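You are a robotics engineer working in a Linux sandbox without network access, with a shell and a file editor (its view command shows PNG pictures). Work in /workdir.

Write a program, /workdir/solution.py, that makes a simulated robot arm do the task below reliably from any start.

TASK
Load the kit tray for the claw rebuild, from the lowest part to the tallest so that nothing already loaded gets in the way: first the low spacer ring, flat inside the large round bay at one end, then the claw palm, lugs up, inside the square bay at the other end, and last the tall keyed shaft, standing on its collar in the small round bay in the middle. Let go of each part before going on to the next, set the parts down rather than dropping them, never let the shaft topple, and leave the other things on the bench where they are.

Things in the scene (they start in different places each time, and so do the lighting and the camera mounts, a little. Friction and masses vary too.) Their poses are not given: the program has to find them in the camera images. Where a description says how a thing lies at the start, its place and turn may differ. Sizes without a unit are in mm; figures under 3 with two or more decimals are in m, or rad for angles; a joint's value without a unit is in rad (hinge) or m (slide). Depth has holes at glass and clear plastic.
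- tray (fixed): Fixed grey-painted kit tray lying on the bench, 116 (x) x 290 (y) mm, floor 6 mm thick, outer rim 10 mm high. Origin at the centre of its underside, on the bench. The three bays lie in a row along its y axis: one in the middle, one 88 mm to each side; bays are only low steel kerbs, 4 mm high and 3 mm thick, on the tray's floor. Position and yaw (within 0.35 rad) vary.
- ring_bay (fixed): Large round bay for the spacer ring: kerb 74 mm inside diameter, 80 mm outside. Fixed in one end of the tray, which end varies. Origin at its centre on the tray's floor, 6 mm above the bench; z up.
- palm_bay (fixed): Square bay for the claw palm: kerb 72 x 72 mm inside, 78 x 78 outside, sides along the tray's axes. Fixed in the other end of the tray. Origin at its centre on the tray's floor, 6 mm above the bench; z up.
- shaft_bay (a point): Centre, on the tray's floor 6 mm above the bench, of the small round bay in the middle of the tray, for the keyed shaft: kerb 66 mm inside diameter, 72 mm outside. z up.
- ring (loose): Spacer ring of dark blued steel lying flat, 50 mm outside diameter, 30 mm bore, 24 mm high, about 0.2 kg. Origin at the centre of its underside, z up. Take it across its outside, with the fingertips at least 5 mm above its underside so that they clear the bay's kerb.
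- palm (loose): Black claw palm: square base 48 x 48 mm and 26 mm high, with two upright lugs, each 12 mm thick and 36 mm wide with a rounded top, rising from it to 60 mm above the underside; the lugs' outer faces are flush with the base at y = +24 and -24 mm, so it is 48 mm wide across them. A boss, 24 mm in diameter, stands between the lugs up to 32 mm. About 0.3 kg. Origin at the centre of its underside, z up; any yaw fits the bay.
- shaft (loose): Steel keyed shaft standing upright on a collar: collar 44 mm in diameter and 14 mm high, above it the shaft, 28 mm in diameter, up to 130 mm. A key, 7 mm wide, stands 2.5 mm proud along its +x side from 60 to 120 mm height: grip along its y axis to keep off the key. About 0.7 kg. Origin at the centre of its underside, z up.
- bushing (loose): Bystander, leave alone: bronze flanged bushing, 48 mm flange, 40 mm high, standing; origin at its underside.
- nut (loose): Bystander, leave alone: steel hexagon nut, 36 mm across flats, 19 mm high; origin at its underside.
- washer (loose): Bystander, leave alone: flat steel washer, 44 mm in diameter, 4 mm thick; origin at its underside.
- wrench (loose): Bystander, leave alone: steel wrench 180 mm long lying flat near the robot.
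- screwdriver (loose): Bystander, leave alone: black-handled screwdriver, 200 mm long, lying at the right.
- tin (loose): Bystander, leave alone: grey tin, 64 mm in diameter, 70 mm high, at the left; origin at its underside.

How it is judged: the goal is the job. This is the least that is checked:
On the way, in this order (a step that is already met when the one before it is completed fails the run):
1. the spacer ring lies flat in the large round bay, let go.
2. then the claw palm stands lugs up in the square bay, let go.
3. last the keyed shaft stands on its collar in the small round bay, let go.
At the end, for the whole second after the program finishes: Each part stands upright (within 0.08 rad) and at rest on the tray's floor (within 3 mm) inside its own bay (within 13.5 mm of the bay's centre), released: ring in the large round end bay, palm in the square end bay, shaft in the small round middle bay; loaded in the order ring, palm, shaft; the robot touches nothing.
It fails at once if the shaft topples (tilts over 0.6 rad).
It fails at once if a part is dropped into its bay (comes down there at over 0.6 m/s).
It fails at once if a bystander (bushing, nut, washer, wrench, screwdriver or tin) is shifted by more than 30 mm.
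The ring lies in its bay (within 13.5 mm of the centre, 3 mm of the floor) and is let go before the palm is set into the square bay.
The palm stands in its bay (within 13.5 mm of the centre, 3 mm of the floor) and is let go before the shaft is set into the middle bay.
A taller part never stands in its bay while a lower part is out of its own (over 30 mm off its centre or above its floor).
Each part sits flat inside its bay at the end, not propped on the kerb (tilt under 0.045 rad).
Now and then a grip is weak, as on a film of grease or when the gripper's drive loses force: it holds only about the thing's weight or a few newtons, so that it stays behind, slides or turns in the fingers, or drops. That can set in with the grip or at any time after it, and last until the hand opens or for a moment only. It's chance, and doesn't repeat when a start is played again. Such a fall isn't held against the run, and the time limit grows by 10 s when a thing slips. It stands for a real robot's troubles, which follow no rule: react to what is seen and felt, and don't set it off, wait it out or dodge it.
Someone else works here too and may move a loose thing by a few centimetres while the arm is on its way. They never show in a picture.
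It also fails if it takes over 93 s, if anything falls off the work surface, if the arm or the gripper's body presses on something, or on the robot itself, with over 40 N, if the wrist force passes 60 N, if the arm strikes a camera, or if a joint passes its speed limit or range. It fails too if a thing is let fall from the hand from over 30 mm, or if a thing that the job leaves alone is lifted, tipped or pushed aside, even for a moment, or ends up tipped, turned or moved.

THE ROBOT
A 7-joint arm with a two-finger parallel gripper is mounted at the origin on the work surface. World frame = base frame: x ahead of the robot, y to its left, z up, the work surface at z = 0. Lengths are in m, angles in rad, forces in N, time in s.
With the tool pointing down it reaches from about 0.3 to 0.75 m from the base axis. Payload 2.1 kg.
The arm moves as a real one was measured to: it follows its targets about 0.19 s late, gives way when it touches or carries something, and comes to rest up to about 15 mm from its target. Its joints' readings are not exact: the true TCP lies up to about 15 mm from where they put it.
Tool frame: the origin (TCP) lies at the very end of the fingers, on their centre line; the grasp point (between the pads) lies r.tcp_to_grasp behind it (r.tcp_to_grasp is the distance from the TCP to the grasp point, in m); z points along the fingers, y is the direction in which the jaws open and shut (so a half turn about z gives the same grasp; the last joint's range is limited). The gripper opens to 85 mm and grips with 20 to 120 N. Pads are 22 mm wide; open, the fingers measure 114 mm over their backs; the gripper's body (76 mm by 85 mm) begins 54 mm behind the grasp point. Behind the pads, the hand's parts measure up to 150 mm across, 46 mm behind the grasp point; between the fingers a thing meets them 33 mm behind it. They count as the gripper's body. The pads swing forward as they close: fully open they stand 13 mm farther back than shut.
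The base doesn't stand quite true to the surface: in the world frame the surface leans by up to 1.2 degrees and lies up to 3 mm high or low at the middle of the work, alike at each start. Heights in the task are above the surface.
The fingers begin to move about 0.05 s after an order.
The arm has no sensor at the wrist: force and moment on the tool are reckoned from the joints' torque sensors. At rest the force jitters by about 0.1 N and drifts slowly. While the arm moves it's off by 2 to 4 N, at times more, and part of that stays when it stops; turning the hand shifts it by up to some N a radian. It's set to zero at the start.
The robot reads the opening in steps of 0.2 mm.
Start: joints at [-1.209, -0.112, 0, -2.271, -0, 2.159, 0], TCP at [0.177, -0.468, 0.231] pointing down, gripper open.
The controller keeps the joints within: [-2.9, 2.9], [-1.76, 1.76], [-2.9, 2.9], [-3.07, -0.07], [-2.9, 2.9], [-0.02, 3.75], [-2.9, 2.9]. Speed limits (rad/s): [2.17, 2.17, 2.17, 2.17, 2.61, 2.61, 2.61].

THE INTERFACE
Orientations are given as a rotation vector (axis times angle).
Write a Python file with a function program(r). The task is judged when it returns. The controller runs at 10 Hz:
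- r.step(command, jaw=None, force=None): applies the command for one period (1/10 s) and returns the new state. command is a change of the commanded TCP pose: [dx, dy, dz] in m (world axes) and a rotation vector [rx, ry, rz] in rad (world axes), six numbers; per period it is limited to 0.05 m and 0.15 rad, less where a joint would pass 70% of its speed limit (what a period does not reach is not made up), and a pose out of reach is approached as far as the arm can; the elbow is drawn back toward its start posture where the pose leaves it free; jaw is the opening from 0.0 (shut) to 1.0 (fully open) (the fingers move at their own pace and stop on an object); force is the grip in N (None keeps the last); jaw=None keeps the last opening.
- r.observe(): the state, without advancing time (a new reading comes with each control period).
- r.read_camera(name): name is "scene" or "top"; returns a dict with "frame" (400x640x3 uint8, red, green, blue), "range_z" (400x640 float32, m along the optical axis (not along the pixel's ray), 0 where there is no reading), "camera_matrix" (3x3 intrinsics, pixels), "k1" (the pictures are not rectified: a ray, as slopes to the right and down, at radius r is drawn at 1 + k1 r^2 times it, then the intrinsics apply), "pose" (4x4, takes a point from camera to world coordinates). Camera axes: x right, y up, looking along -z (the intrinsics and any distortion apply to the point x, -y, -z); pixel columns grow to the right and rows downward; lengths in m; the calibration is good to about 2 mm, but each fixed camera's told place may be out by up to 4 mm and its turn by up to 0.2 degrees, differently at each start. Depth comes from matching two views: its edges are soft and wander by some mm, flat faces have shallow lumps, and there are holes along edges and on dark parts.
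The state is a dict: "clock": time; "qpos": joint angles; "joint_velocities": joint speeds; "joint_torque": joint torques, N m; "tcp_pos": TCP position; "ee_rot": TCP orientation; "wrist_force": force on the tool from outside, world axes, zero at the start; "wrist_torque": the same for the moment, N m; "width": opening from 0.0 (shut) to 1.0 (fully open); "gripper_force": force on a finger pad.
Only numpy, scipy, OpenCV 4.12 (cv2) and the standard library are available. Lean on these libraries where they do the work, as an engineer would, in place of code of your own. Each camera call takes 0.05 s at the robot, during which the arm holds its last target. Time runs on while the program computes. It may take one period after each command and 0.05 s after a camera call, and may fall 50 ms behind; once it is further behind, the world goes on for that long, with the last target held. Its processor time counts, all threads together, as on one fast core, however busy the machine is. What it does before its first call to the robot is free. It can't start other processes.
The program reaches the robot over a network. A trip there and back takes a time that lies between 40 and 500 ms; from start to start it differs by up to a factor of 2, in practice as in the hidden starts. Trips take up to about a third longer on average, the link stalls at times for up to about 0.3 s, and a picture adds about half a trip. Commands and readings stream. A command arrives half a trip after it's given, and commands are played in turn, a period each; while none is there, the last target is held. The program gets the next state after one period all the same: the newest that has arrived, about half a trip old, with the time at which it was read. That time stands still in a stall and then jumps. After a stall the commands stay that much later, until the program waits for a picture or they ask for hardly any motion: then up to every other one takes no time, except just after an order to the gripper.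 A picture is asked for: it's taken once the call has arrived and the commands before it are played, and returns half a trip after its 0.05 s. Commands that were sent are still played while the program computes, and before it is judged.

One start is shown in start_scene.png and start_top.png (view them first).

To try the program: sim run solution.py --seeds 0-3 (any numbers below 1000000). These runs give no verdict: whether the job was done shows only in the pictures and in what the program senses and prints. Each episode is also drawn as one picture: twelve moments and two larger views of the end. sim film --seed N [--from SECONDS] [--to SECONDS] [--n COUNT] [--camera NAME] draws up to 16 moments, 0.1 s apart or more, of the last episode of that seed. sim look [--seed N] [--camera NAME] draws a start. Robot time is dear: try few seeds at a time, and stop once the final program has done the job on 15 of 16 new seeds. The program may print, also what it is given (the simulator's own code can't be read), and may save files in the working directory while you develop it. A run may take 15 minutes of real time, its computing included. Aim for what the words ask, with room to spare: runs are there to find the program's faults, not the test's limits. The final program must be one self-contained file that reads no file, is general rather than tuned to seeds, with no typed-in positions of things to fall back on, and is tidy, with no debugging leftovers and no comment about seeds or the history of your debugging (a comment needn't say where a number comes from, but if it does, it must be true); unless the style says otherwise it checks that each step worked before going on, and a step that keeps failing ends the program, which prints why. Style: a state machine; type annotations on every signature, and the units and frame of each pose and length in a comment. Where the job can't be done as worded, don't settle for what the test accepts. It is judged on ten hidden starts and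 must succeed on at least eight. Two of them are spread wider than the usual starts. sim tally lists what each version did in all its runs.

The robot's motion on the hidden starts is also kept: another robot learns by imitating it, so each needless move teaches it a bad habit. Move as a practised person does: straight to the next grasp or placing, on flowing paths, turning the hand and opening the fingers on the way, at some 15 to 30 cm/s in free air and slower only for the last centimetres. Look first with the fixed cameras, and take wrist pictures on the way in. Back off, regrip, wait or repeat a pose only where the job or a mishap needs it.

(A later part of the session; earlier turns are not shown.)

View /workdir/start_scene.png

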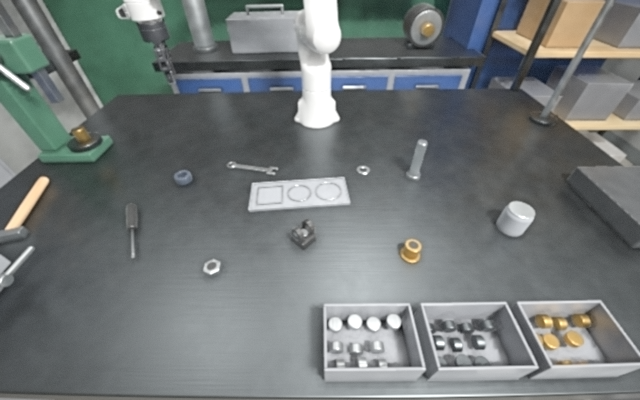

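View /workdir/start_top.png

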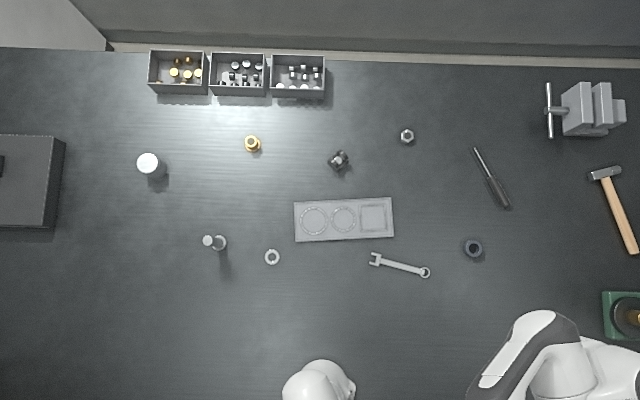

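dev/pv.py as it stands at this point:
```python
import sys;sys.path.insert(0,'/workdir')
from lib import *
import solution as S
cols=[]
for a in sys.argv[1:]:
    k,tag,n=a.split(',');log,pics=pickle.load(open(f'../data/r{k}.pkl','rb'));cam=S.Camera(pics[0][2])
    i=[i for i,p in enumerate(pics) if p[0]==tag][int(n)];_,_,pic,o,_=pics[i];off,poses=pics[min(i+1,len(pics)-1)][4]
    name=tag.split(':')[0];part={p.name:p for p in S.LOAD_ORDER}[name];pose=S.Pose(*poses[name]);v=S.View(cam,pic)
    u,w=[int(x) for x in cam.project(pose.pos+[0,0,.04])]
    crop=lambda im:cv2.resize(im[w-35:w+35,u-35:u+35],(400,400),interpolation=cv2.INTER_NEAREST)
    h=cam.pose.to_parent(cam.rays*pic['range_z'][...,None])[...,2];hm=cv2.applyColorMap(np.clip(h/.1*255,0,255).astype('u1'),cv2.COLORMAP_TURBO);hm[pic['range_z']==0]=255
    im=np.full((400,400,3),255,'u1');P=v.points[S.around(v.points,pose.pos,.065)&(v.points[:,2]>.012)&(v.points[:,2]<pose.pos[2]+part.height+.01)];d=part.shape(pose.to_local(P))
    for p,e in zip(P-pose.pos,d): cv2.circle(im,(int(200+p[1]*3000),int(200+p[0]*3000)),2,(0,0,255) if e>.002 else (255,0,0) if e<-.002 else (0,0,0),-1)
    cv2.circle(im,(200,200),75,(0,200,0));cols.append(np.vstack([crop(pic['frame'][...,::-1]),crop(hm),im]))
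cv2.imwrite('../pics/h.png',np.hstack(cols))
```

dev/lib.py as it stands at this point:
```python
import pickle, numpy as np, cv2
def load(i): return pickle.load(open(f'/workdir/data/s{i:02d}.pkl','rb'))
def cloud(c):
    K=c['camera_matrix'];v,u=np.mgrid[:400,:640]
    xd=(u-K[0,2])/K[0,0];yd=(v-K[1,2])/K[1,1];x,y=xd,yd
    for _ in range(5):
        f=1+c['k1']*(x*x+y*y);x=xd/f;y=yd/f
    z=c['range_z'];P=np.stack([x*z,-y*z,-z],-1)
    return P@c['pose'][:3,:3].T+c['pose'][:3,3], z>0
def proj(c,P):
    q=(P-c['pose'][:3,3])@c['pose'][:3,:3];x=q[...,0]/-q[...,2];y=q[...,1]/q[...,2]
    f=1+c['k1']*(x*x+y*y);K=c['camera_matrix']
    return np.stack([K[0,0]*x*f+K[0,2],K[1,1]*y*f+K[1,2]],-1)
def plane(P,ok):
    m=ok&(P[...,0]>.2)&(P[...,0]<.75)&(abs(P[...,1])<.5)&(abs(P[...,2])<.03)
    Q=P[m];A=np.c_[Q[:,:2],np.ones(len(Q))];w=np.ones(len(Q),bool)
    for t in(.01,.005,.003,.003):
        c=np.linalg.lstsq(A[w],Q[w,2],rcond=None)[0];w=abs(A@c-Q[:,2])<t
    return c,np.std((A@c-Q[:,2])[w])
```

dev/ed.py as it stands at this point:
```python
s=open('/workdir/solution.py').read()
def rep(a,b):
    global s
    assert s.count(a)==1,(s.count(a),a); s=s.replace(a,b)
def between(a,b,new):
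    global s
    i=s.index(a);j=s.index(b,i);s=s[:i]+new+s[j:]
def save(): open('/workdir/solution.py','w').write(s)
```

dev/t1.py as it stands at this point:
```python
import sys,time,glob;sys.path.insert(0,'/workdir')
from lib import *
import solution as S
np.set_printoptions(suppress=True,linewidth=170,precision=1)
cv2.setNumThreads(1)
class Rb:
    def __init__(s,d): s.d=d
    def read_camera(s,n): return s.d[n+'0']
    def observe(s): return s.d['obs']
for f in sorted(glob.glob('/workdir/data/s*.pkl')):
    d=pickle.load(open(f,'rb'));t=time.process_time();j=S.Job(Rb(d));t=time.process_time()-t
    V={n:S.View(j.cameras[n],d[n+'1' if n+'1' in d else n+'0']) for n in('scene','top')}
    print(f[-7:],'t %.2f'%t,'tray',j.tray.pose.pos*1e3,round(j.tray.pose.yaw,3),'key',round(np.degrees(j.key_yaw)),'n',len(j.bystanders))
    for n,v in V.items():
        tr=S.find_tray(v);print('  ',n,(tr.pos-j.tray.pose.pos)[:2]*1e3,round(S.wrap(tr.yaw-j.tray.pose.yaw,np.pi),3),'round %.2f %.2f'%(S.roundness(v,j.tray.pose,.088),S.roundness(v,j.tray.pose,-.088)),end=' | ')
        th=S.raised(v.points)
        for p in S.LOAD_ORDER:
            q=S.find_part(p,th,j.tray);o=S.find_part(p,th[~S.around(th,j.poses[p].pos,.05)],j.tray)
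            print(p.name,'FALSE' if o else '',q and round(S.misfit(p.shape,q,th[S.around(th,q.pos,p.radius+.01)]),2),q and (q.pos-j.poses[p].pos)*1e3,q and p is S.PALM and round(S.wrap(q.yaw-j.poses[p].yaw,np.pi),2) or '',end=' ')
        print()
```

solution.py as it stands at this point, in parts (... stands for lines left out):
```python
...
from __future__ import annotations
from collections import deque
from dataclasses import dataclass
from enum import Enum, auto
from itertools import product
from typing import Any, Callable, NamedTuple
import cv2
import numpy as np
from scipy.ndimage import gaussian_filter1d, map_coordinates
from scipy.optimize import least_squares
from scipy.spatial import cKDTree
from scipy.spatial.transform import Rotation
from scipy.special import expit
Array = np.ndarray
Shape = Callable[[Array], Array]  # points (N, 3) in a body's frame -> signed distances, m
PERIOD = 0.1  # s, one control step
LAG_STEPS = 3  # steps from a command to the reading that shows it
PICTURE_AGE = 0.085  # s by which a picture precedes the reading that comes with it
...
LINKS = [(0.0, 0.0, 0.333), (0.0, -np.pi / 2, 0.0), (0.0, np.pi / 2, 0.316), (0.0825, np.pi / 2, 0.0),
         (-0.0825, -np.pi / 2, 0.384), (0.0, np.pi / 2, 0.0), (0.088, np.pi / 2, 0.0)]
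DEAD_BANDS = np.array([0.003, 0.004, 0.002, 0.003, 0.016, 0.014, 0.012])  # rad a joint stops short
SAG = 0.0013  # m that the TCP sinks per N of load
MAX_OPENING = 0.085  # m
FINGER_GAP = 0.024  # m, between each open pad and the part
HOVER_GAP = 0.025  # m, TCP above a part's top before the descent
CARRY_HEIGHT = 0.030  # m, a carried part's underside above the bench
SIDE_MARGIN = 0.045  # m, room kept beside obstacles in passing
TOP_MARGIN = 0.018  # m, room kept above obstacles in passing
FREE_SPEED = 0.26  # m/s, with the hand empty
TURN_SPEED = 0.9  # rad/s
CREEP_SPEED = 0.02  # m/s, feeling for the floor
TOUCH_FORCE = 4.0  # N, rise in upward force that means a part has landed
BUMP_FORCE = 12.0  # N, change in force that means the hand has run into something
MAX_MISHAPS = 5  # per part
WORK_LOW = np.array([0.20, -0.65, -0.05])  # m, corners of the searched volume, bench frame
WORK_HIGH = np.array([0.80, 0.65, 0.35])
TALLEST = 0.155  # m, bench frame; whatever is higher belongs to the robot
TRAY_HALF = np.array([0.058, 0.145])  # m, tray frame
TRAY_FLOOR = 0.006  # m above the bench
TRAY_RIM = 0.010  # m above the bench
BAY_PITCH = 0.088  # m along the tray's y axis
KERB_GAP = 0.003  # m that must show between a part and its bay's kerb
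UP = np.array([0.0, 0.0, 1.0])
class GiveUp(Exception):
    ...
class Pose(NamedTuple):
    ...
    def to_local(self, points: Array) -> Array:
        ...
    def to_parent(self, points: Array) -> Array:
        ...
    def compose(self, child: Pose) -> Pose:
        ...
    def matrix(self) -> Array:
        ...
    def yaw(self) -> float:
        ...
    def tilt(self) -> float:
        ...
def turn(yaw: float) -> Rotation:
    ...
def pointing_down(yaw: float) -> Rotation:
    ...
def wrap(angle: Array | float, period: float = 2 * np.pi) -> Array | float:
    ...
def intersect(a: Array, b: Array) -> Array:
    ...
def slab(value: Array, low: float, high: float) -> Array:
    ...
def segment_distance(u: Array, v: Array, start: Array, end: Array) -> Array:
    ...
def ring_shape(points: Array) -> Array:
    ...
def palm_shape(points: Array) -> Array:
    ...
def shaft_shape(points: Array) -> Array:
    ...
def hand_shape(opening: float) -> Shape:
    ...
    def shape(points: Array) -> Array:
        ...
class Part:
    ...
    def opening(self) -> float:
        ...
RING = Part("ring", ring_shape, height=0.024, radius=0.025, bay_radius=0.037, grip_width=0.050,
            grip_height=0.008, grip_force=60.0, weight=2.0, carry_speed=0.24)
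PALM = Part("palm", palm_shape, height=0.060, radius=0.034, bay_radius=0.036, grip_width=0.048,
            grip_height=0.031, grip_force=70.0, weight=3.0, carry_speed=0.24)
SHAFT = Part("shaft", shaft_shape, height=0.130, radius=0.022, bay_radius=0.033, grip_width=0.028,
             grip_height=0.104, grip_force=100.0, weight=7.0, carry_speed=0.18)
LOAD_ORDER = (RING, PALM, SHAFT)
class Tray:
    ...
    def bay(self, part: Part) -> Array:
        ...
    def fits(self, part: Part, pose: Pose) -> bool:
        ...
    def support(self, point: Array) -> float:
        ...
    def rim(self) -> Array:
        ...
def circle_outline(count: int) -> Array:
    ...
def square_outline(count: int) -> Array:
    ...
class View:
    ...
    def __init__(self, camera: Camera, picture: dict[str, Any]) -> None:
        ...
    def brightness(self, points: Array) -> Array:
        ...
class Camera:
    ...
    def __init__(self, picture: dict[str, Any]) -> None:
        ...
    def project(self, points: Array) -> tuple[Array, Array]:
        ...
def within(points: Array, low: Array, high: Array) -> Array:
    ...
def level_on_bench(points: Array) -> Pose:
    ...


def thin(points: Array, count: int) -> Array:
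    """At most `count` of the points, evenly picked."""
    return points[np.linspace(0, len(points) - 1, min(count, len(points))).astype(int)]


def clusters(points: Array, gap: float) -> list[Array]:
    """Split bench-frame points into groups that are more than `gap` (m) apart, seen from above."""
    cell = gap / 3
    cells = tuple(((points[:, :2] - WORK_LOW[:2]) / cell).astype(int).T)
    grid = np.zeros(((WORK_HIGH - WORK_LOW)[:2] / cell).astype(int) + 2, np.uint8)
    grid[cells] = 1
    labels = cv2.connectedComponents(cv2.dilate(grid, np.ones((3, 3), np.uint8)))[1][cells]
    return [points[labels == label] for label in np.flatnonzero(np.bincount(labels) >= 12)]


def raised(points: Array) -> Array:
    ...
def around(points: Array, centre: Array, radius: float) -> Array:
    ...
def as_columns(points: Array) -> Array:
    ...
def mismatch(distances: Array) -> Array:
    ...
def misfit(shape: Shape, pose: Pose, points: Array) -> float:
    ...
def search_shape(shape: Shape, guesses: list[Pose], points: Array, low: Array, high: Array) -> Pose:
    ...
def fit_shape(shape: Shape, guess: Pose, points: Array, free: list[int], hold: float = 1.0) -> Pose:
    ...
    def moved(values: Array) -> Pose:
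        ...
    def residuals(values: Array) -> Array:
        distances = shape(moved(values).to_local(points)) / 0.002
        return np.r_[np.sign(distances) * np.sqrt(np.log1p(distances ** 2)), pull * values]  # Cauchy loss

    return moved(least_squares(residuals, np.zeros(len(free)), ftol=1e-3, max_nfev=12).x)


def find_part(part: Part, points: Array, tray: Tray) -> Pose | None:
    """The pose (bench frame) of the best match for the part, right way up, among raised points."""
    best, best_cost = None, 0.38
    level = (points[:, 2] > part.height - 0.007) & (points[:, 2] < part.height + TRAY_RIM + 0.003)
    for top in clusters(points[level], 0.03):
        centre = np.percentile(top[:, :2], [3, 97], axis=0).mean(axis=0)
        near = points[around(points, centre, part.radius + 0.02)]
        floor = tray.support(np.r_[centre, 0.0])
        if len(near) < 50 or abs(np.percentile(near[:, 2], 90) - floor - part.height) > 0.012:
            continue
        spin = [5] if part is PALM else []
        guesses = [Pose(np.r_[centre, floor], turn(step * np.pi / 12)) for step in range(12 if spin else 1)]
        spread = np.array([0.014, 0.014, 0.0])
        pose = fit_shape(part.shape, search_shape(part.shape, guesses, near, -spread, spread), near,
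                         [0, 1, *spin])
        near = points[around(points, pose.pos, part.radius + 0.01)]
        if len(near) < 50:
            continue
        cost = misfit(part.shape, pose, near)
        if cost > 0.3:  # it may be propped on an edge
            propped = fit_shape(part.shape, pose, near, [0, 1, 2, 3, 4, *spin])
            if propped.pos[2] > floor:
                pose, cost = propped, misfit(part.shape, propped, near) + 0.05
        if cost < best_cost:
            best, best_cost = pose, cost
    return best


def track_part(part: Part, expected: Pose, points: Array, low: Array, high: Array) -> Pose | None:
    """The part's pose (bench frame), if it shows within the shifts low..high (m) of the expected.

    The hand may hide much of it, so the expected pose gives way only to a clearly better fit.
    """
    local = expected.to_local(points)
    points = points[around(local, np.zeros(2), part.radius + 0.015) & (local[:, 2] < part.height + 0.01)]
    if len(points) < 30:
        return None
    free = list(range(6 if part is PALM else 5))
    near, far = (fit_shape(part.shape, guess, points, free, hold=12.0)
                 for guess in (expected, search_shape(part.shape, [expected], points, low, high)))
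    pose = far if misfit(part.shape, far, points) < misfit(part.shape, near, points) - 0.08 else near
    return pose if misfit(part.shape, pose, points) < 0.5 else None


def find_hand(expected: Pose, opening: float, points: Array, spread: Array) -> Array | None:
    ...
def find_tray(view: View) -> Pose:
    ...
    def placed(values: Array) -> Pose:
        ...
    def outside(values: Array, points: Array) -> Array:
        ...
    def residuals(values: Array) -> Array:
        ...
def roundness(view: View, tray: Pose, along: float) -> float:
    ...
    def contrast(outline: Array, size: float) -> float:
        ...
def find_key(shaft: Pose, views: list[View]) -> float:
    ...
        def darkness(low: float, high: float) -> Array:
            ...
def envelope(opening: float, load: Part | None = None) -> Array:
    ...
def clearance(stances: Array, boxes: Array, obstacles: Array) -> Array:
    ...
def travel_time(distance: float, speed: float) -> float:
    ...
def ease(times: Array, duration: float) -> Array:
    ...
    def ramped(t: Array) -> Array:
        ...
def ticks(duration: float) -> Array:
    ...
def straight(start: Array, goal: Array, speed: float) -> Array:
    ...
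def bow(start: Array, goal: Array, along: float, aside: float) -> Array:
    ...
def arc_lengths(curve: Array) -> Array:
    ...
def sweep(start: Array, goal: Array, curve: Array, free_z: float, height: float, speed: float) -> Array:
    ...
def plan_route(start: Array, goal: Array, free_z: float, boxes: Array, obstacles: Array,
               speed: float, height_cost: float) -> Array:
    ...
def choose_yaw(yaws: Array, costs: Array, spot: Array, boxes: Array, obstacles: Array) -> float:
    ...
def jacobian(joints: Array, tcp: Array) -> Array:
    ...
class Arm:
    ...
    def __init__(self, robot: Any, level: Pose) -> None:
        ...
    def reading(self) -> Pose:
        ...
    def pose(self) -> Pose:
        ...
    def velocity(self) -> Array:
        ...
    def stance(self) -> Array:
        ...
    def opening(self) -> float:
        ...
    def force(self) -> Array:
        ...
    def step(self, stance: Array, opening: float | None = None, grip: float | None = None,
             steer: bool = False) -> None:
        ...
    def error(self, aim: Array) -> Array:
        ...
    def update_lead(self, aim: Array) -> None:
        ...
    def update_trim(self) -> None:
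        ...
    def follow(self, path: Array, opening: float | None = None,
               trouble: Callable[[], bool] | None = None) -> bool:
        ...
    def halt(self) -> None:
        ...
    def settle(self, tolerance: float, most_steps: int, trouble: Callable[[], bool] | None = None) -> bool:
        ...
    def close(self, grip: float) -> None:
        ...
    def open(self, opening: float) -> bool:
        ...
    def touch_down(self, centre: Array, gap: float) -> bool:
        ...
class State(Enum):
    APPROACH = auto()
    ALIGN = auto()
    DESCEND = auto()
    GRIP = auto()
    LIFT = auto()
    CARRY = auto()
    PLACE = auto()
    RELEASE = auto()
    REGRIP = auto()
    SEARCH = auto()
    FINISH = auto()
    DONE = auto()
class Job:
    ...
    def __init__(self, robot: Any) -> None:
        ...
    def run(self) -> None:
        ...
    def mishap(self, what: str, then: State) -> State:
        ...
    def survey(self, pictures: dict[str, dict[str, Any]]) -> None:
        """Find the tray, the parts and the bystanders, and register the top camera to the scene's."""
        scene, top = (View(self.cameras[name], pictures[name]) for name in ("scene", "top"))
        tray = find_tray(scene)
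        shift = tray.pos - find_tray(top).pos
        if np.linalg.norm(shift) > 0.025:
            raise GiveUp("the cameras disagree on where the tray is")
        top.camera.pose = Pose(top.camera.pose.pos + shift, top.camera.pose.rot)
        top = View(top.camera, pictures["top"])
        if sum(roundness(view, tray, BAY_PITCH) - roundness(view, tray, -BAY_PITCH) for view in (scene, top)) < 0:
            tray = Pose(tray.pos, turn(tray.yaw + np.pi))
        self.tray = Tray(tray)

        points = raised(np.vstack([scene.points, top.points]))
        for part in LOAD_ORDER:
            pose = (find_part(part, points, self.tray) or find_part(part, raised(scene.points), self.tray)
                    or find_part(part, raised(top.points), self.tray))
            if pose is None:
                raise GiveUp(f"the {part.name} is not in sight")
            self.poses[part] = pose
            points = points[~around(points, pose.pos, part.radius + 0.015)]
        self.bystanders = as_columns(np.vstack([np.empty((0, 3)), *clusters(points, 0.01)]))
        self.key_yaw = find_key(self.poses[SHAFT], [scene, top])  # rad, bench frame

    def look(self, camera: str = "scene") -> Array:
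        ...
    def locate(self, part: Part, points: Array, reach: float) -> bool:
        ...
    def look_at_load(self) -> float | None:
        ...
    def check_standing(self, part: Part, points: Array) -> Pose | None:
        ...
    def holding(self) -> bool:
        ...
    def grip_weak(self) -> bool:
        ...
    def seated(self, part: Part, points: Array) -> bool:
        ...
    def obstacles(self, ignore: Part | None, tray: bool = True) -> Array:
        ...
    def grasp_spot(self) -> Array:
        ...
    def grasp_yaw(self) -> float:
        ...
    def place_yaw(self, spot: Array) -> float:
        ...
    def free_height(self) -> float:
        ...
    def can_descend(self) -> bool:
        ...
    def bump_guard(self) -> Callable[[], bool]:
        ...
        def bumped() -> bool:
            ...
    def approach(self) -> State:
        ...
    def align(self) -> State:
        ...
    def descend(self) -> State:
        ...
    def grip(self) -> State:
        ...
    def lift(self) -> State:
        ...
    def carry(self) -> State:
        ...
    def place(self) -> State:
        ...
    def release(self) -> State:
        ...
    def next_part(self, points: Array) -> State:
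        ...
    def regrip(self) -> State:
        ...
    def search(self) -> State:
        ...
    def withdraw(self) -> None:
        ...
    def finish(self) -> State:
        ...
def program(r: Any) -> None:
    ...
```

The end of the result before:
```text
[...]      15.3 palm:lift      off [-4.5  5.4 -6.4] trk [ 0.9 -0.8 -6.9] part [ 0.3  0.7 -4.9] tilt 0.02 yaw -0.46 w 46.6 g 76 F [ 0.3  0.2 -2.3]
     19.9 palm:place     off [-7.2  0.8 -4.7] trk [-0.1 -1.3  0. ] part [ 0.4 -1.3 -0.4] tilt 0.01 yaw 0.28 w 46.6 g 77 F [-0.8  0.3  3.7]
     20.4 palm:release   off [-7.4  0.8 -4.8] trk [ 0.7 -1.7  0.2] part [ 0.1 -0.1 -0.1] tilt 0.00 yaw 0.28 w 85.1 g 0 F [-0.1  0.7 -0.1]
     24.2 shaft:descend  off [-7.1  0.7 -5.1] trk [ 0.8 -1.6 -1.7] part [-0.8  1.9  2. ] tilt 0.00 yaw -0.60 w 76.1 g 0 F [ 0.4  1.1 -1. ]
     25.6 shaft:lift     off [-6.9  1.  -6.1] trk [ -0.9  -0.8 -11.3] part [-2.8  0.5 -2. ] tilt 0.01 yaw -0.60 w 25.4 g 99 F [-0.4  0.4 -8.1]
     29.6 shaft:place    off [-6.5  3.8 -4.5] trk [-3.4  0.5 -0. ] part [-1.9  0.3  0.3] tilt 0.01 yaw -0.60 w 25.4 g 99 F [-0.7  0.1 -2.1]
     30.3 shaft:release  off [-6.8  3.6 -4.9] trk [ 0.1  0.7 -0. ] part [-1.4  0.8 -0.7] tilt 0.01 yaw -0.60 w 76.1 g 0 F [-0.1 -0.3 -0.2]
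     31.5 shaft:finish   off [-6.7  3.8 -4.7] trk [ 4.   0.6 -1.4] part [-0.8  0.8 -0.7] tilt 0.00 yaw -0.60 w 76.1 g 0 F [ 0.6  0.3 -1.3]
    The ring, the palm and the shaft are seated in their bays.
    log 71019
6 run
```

```bash
cd /workdir/dev; python3 pv.py 46777,ring:align,0 46777,ring:search,0 46777,ring:descend,0 76805,ring:align,0 76805,ring:search,0
```

View /workdir/pics/h.png

```bash
cd /workdir; ls pics | grep _11; cp pics/$(ls pics | grep _11.png | tail -1) pics/f.png
```

View /workdir/pics/f.png

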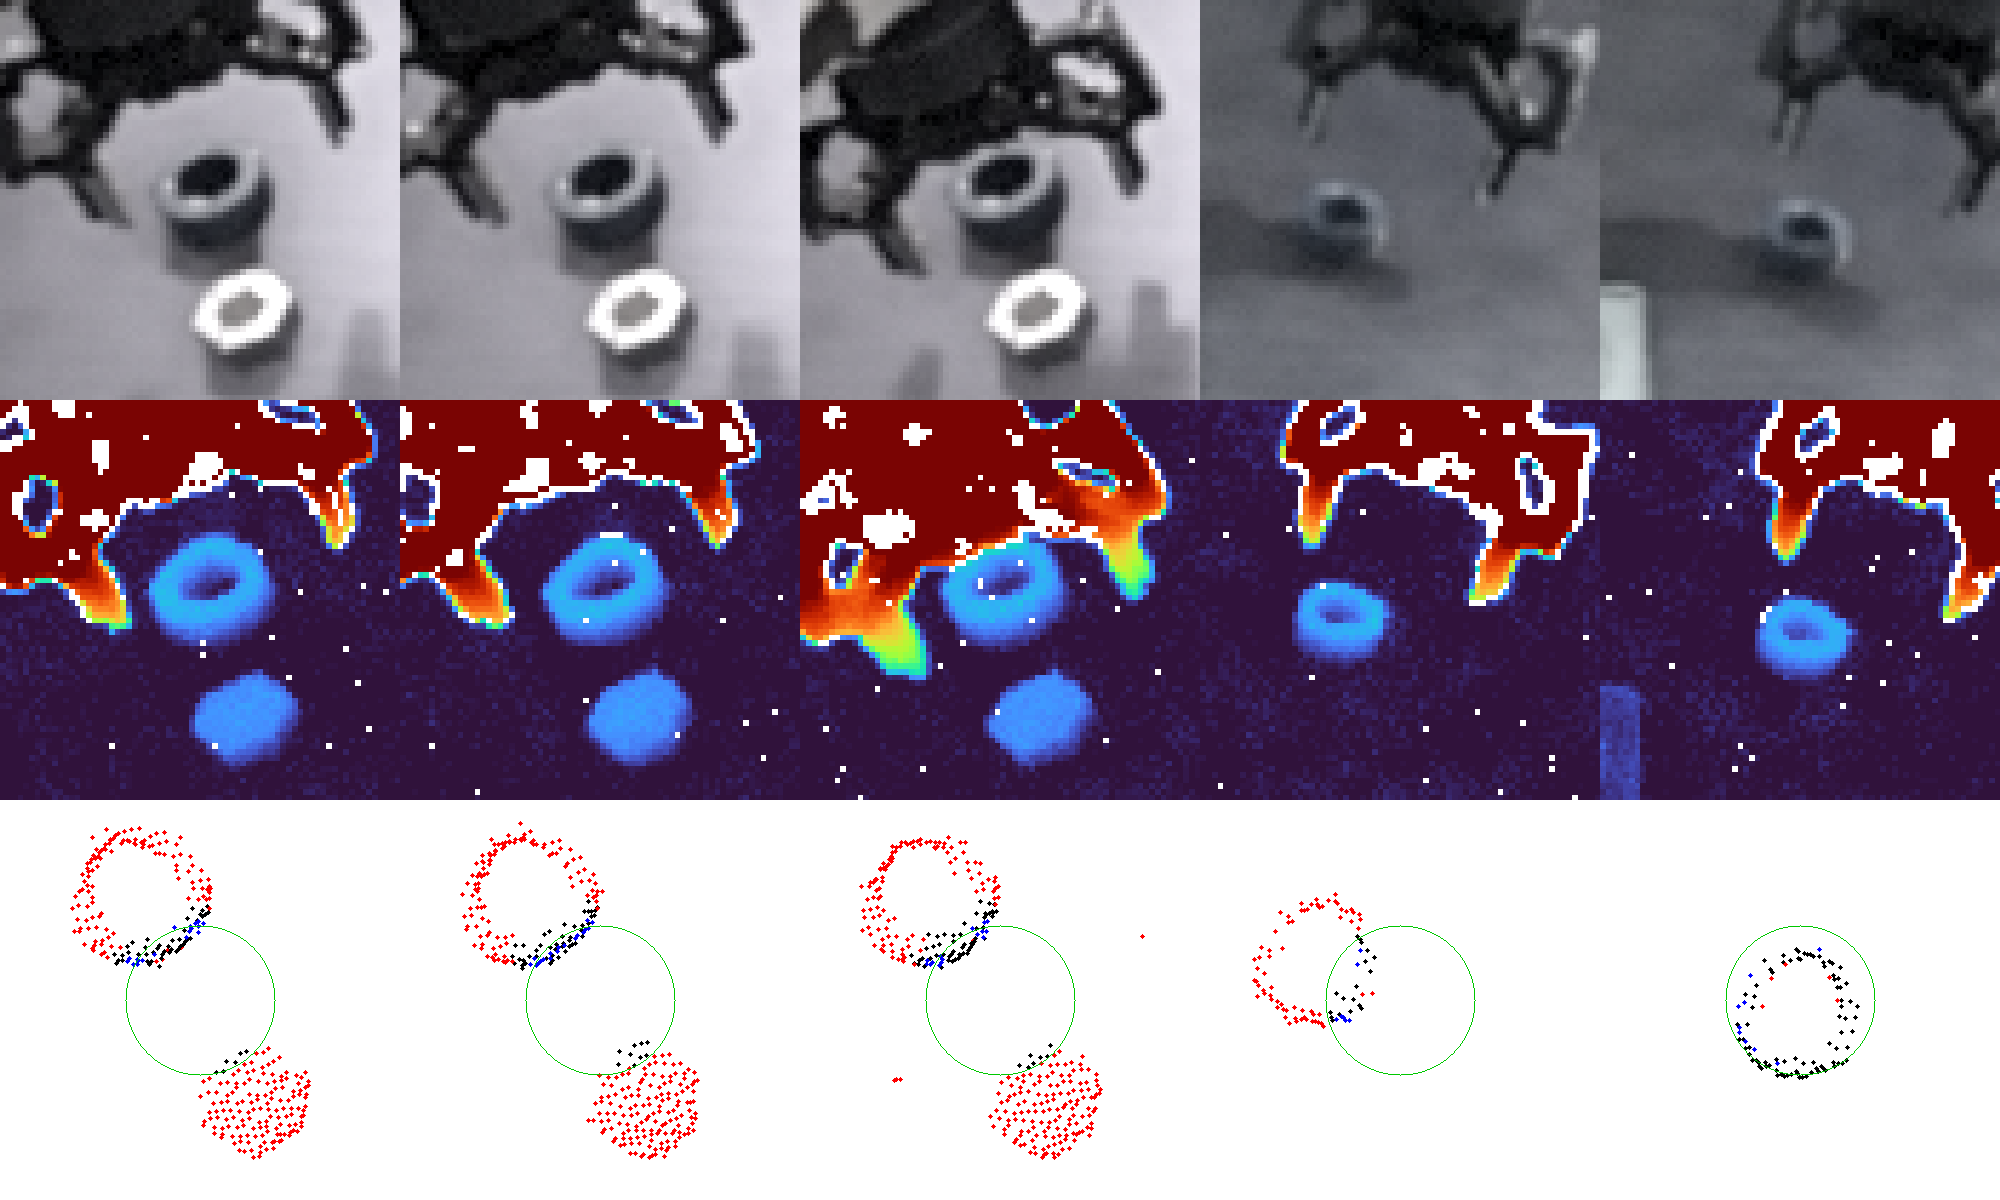

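```text
film_26_11.png
```

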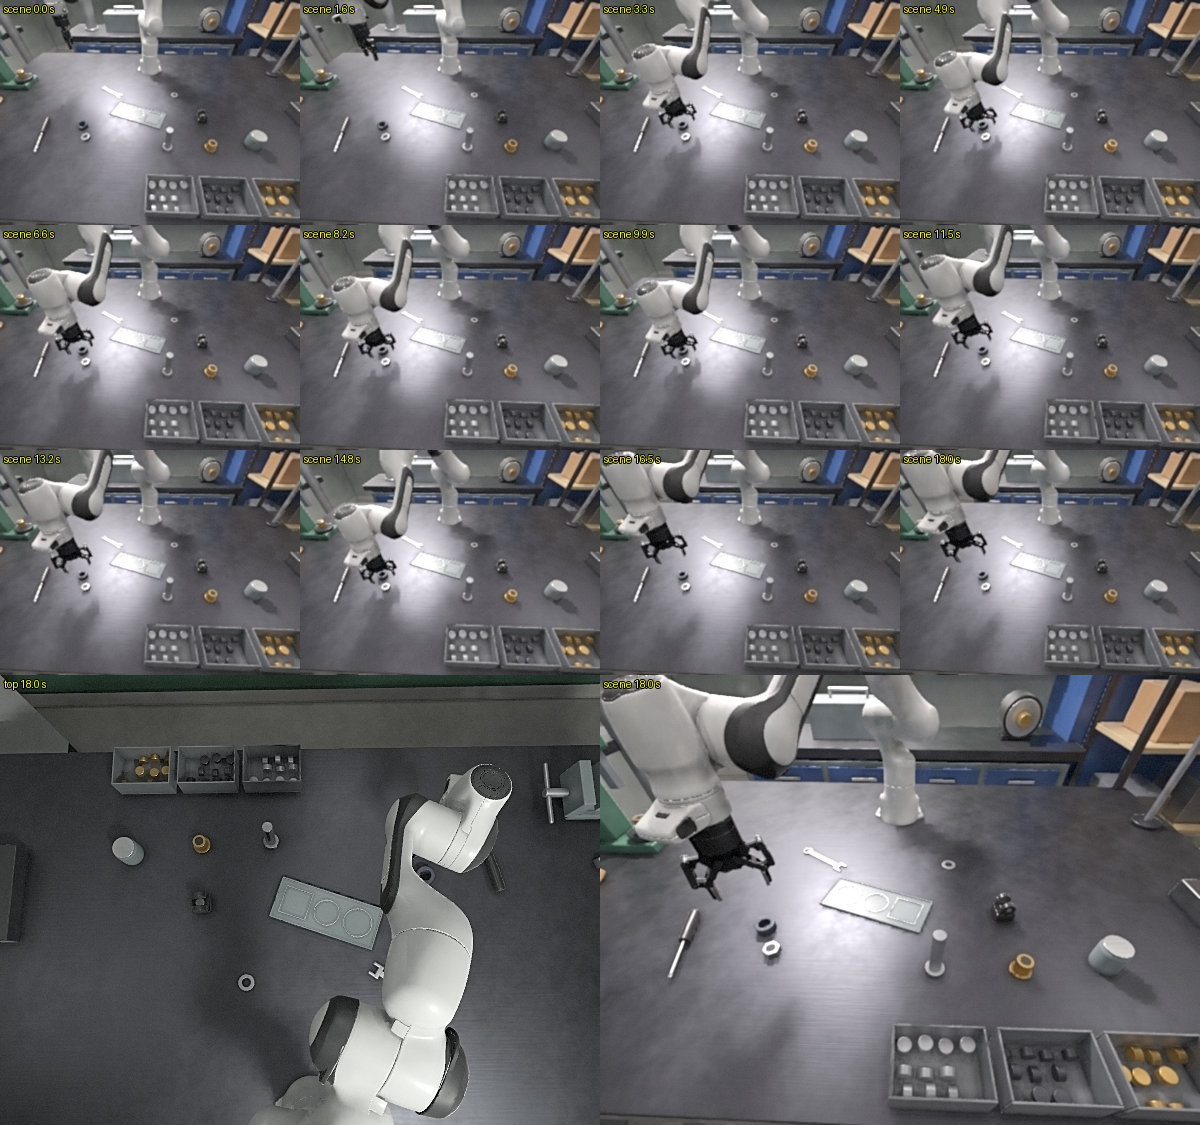

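```bash
cd /workdir/dev; cat > t7.py <<'E'
import sys,glob,time;sys.path.insert(0,'/workdir')
from lib import *
import solution as S
cv2.setNumThreads(1)
np.set_printoptions(suppress=True,linewidth=220,formatter={'float':lambda v:'%5.1f'%v})
for f in sorted(glob.glob('../data/r*.pkl')):
    log,pics=pickle.load(open(f,'rb'))
    class Rb:
        def read_camera(s,n): return s.pic if hasattr(s,'pic') else pics[n=='top'][2]
        def observe(s): return s.o
    r=Rb();r.o=pics[0][3];t=time.time();j=S.Job(r);print(f[-9:-4],'%.2f'%(time.time()-t),end=' ')
    for tag,n,pic,o,_ in pics[2:]:
        name,st=tag.split(':');j.part=p={p.name:p for p in S.LOAD_ORDER}[name];r.pic,r.o=pic,o
        if st=='align':
            P=j.look();b=j.poses[p].pos;t=time.time();ok=j.locate(p,P,.12);t=time.time()-t;q=j.poses[p];Q=S.raised(P[S.around(P,q.pos,p.radius+.01)])
            print('|',name,'' if ok else 'LOST','%4.1f n%d m%.2f %s%.2fs'%(np.linalg.norm(q.pos-b)*1e3,len(Q),S.misfit(p.shape,q,Q),'TILT ' if q.tilt>0 else '',t),end=' ')
    print()
E
python3 t7.py | grep -E "LOST|TILT"; python3 - <<'E'
from ed import *
between('def find_part(','def track_part(','''def likely_spots(part: Part, points: Array) -> Array:
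    """Places (x, y; m, bench frame) where points at the part's height fill a patch of its size."""
    cell = 0.004
    level = (points[:, 2] > part.height - 0.007) & (points[:, 2] < part.height + TRAY_RIM + 0.003)
    grid = cv2.dilate(occupancy(points[level], cell)[0], np.ones((3, 3), np.uint8)).astype(np.float32)
    reach = part.grip_width / 2 + cell
    radius = cell * np.hypot(*(np.indices((23, 23)) - 11))
    patch, surround = radius < reach, (radius > reach + 0.005) & (radius < reach + 0.012)
    score = cv2.filter2D(grid, -1, (patch - 0.5 * surround) / patch.sum())
    score = cv2.GaussianBlur(score, (0, 0), 1.0)
    peaks = (score > 0.15) & (score == cv2.dilate(score, np.ones((7, 7), np.uint8)))
    return WORK_LOW[:2] + (np.argwhere(peaks) + 0.5) * cell


def find_part(part: Part, points: Array, tray: Tray) -> Pose | None:
    """The pose (bench frame) of the best match for the part, right way up, among raised points."""
    best, best_cost = None, 0.38
    spin = [5] if part is PALM else []
    spread = np.array([0.014, 0.014, 0.0])
    for centre in likely_spots(part, points):
        near = points[around(points, centre, part.radius + 0.012)]
        floor = tray.support(np.r_[centre, 0.0])
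        if len(near) < 40 or abs(np.percentile(near[:, 2], 85) - floor - part.height) > 0.012:
            continue
        guesses = [Pose(np.r_[centre, floor], turn(step * np.pi / 12)) for step in range(12 if spin else 1)]
        guess = search_shape(part.shape, guesses, near, -spread, spread)
        near = points[around(points, guess.pos, part.radius + 0.008)]
        if len(near) < 40:
            continue
        pose = fit_shape(part.shape, guess, near, [0, 1, *spin])
        cost = misfit(part.shape, pose, near)
        if cost > 0.3:  # it may be propped on an edge
            propped = fit_shape(part.shape, pose, near, [0, 1, 2, 3, 4, *spin])
            if propped.pos[2] > floor and propped.tilt < 0.25:
                pose, cost = propped, misfit(part.shape, propped, near) + 0.1
        if cost < best_cost:
            best, best_cost = pose, cost
    return best


''')
between('def clusters(','    labels = cv2','''def occupancy(points: Array, cell: float) -> tuple[Array, tuple[Array, Array]]:
    """A grid over the work area with 1 in the cells (m) under bench-frame points, and those cells."""
    cells = tuple(((points[:, :2] - WORK_LOW[:2]) / cell).astype(int).T)
    grid = np.zeros(((WORK_HIGH - WORK_LOW)[:2] / cell).astype(int) + 2, np.uint8)
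    grid[cells] = 1
    return grid, cells


def clusters(points: Array, gap: float) -> list[Array]:
    """Split bench-frame points into groups that are more than `gap` (m) apart, seen from above."""
    grid, cells = occupancy(points, gap / 3)
''')
rep("points = points[~around(points, pose.pos, part.radius + 0.015)]","points = points[~around(points, pose.pos, part.radius + 0.012)]")
save()
E
echo; python3 t7.py; python3 t1.py | grep -E "FALSE|None"
```

```text
46777 0.68 | ring LOST  0.0 n113 m0.44 TILT 0.00s 
70201 0.50 | ring  24.7 n166 m0.10 0.01s | ring   0.4 n170 m0.08 0.01s | palm   0.8 n361 m0.12 TILT 0.04s | shaft   0.3 n308 m0.10 0.01s 
76805 0.57 | ring LOST  0.0 n44 m0.46 0.00s | palm   3.3 n180 m0.18 0.04s | shaft   0.3 n300 m0.12 0.01s 

46436 0.61 | ring   1.0 n208 m0.10 0.02s | ring   4.2 n218 m0.09 0.02s | palm   1.1 n320 m0.13 0.14s | shaft   0.1 n347 m0.16 0.02s 
46777 0.59 | ring   1.3 n172 m0.10 0.02s 
51689 0.55 | ring   1.0 n133 m0.11 0.02s | palm   1.9 n313 m0.12 0.05s | shaft   1.1 n256 m0.22 0.03s 
52874 0.74 | ring   0.7 n185 m0.14 0.02s | palm   3.2 n201 m0.14 0.04s | shaft   0.4 n313 m0.09 0.02s 
53581 0.85 | ring   1.4 n130 m0.14 0.02s | palm   0.9 n222 m0.11 0.06s | shaft   0.4 n419 m0.08 0.02s 
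54858 0.57 | ring   0.1 n158 m0.16 0.02s | palm   1.0 n357 m0.15 0.16s | shaft   1.9 n354 m0.11 0.02s 
57053 0.49 | ring   0.7 n158 m0.14 0.02s | palm   0.6 n376 m0.07 0.05s | shaft   0.4 n310 m0.11 0.03s 
58559 0.61 | ring   0.5 n131 m0.16 0.02s | palm   0.9 n293 m0.12 0.06s | shaft   0.5 n324 m0.11 0.03s 
60432 0.55 | ring  21.9 n135 m0.11 0.02s | palm   0.4 n348 m0.09 0.05s | shaft   2.1 n260 m0.16 0.03s 
67984 0.75 | ring   0.2 n153 m0.11 0.02s | palm   1.3 n347 m0.10 0.11s | shaft   0.2 n399 m0.08 0.05s 
70201 0.54 | ring  25.0 n166 m0.10 0.03s | ring   0.4 n170 m0.08 0.02s | palm   0.8 n361 m0.12 0.05s | shaft   0.3 n308 m0.10 0.02s 
71019 0.61 | ring   0.2 n161 m0.08 0.03s | palm   0.3 n355 m0.10 0.05s | shaft   0.1 n348 m0.09 0.02s 
71626 0.50 | ring  18.1 n150 m0.11 0.02s | ring   0.4 n145 m0.12 0.02s | palm   0.2 n309 m0.11 0.08s | shaft   0.7 n264 m0.16 0.02s 
76805 0.56 | ring  30.8 n91 m0.22 0.02s | palm   3.5 n180 m0.18 0.12s | shaft   0.3 n300 m0.12 0.03s 
83808 0.66 | ring  14.7 n103 m0.16 0.03s | palm   0.4 n295 m0.11 0.06s | shaft   0.7 n493 m0.11 0.03s 
   scene [0.1 0.1] 0.005 round 0.23 -0.17 | ring FALSE 0.09 [ 0.1 -0.8  0. ]  palm  0.11 [-0.3 -1.4  0. ]  shaft  0.09 [-0.4 -1.1  0. ]  
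   scene [-0.2 -0.5] -0.0 round 0.33 -0.30 | ring FALSE 0.09 [ 0.1 -0.7  0. ]  palm  0.12 [-0.1 -0.4  0. ] 0.02 shaft  0.23 [0.2 0.4 0. ]  
   scene [ 0.1 -0.2] -0.001 round 0.40 -0.28 | ring FALSE 0.14 [0.3 0.6 0. ]  palm  0.09 [ 0.1 -0.9  0. ] 0.02 shaft  0.08 [-0.2 -0.   0. ]  
   scene [0.1 0. ] 0.002 round 0.37 -0.20 | ring FALSE 0.12 [ 0.2 -0.1  0. ]  palm  0.08 [-0.   0.7  0. ] -0.01 shaft  0.13 [-0.1  1.1  0. ]  
   scene [-0.2 -0.4] 0.0 round 0.33 -0.15 | ring FALSE 0.08 [ 0.1 -0.4  0. ]  palm  0.08 [-0.2 -0.4  0. ] -0.01 shaft  0.15 [ 0.5 -0.3  0. ]  
   scene [ 0.4 -0.5] -0.002 round 0.43 -0.51 | ring FALSE 0.13 [-0.3 -0.1  0. ]  palm  0.13 [2.8 3.7 0. ] 0.03 shaft  0.1 [ 0.5 -0.8  0. ]  
   scene [0. 0.] 0.0 round 0.32 -0.15 | ring FALSE 0.08 [0.1 0.1 0. ]  palm  0.12 [ 0.1 -1.3  0. ] 0.02 shaft  0.16 [ 0.2 -0.3  0. ]  
   scene [0. 0.] 0.0 round 0.41 -0.51 | ring FALSE 0.09 [-0.5  0.8  0. ]  palm  0.09 [ 0.  -0.4  0. ] -0.01 shaft  0.08 [0. 0. 0.]  
   scene [0. 0.] 0.0 round 0.31 -0.29 | ring FALSE 0.11 [-0.4 -0.8  0. ]  palm  0.11 [-0.5 -0.8  0. ] 0.02 shaft  0.25 [ 0.7 -0.3  0. ]  
   scene [0. 0.] 0.0 round 0.43 -0.52 | ring FALSE 0.1 [0.1 0.4 0. ]  palm  0.17 [3.2 4.7 0. ] -0.01 shaft  0.09 [ 0.  -0.1  0. ]  
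   scene [0. 0.] 0.0 round 0.38 -0.31 | ring FALSE 0.14 [-0.2  0.8  0. ]  palm  0.13 [0.  1.8 0. ] -0.03 shaft  0.11 [1.  1.5 0. ]  
   scene [0. 0.] 0.0 round 0.35 -0.19 | ring FALSE 0.11 [-0.4 -0.4  0. ]  palm  0.08 [-0.1  0.7  0. ] -0.01 shaft  0.12 [-0.  -0.2  0. ]  
   scene [0. 0.] 0.0 round 0.46 -0.28 | ring FALSE 0.09 [-0.1 -0.4  0. ]  palm  0.09 [0.1 0.7 0. ] -0.01 shaft  0.1 [ 0.2 -0.3  0. ]  
   scene [0. 0.] 0.0 round 0.23 -0.15 | ring FALSE 0.11 [-0.2 -0.2  0. ]  palm  0.1 [ 0.  -1.1  0. ]  shaft  0.12 [-0.2 -0.5  0. ]  
   scene [0. 0.] 0.0 round 0.14 -0.17 | ring FALSE 0.13 [ 1.2 -0.   0. ]  palm  0.17 [-1.6  3.4  0. ] -0.06 shaft  0.12 [0.1 0.1 0. ]
```

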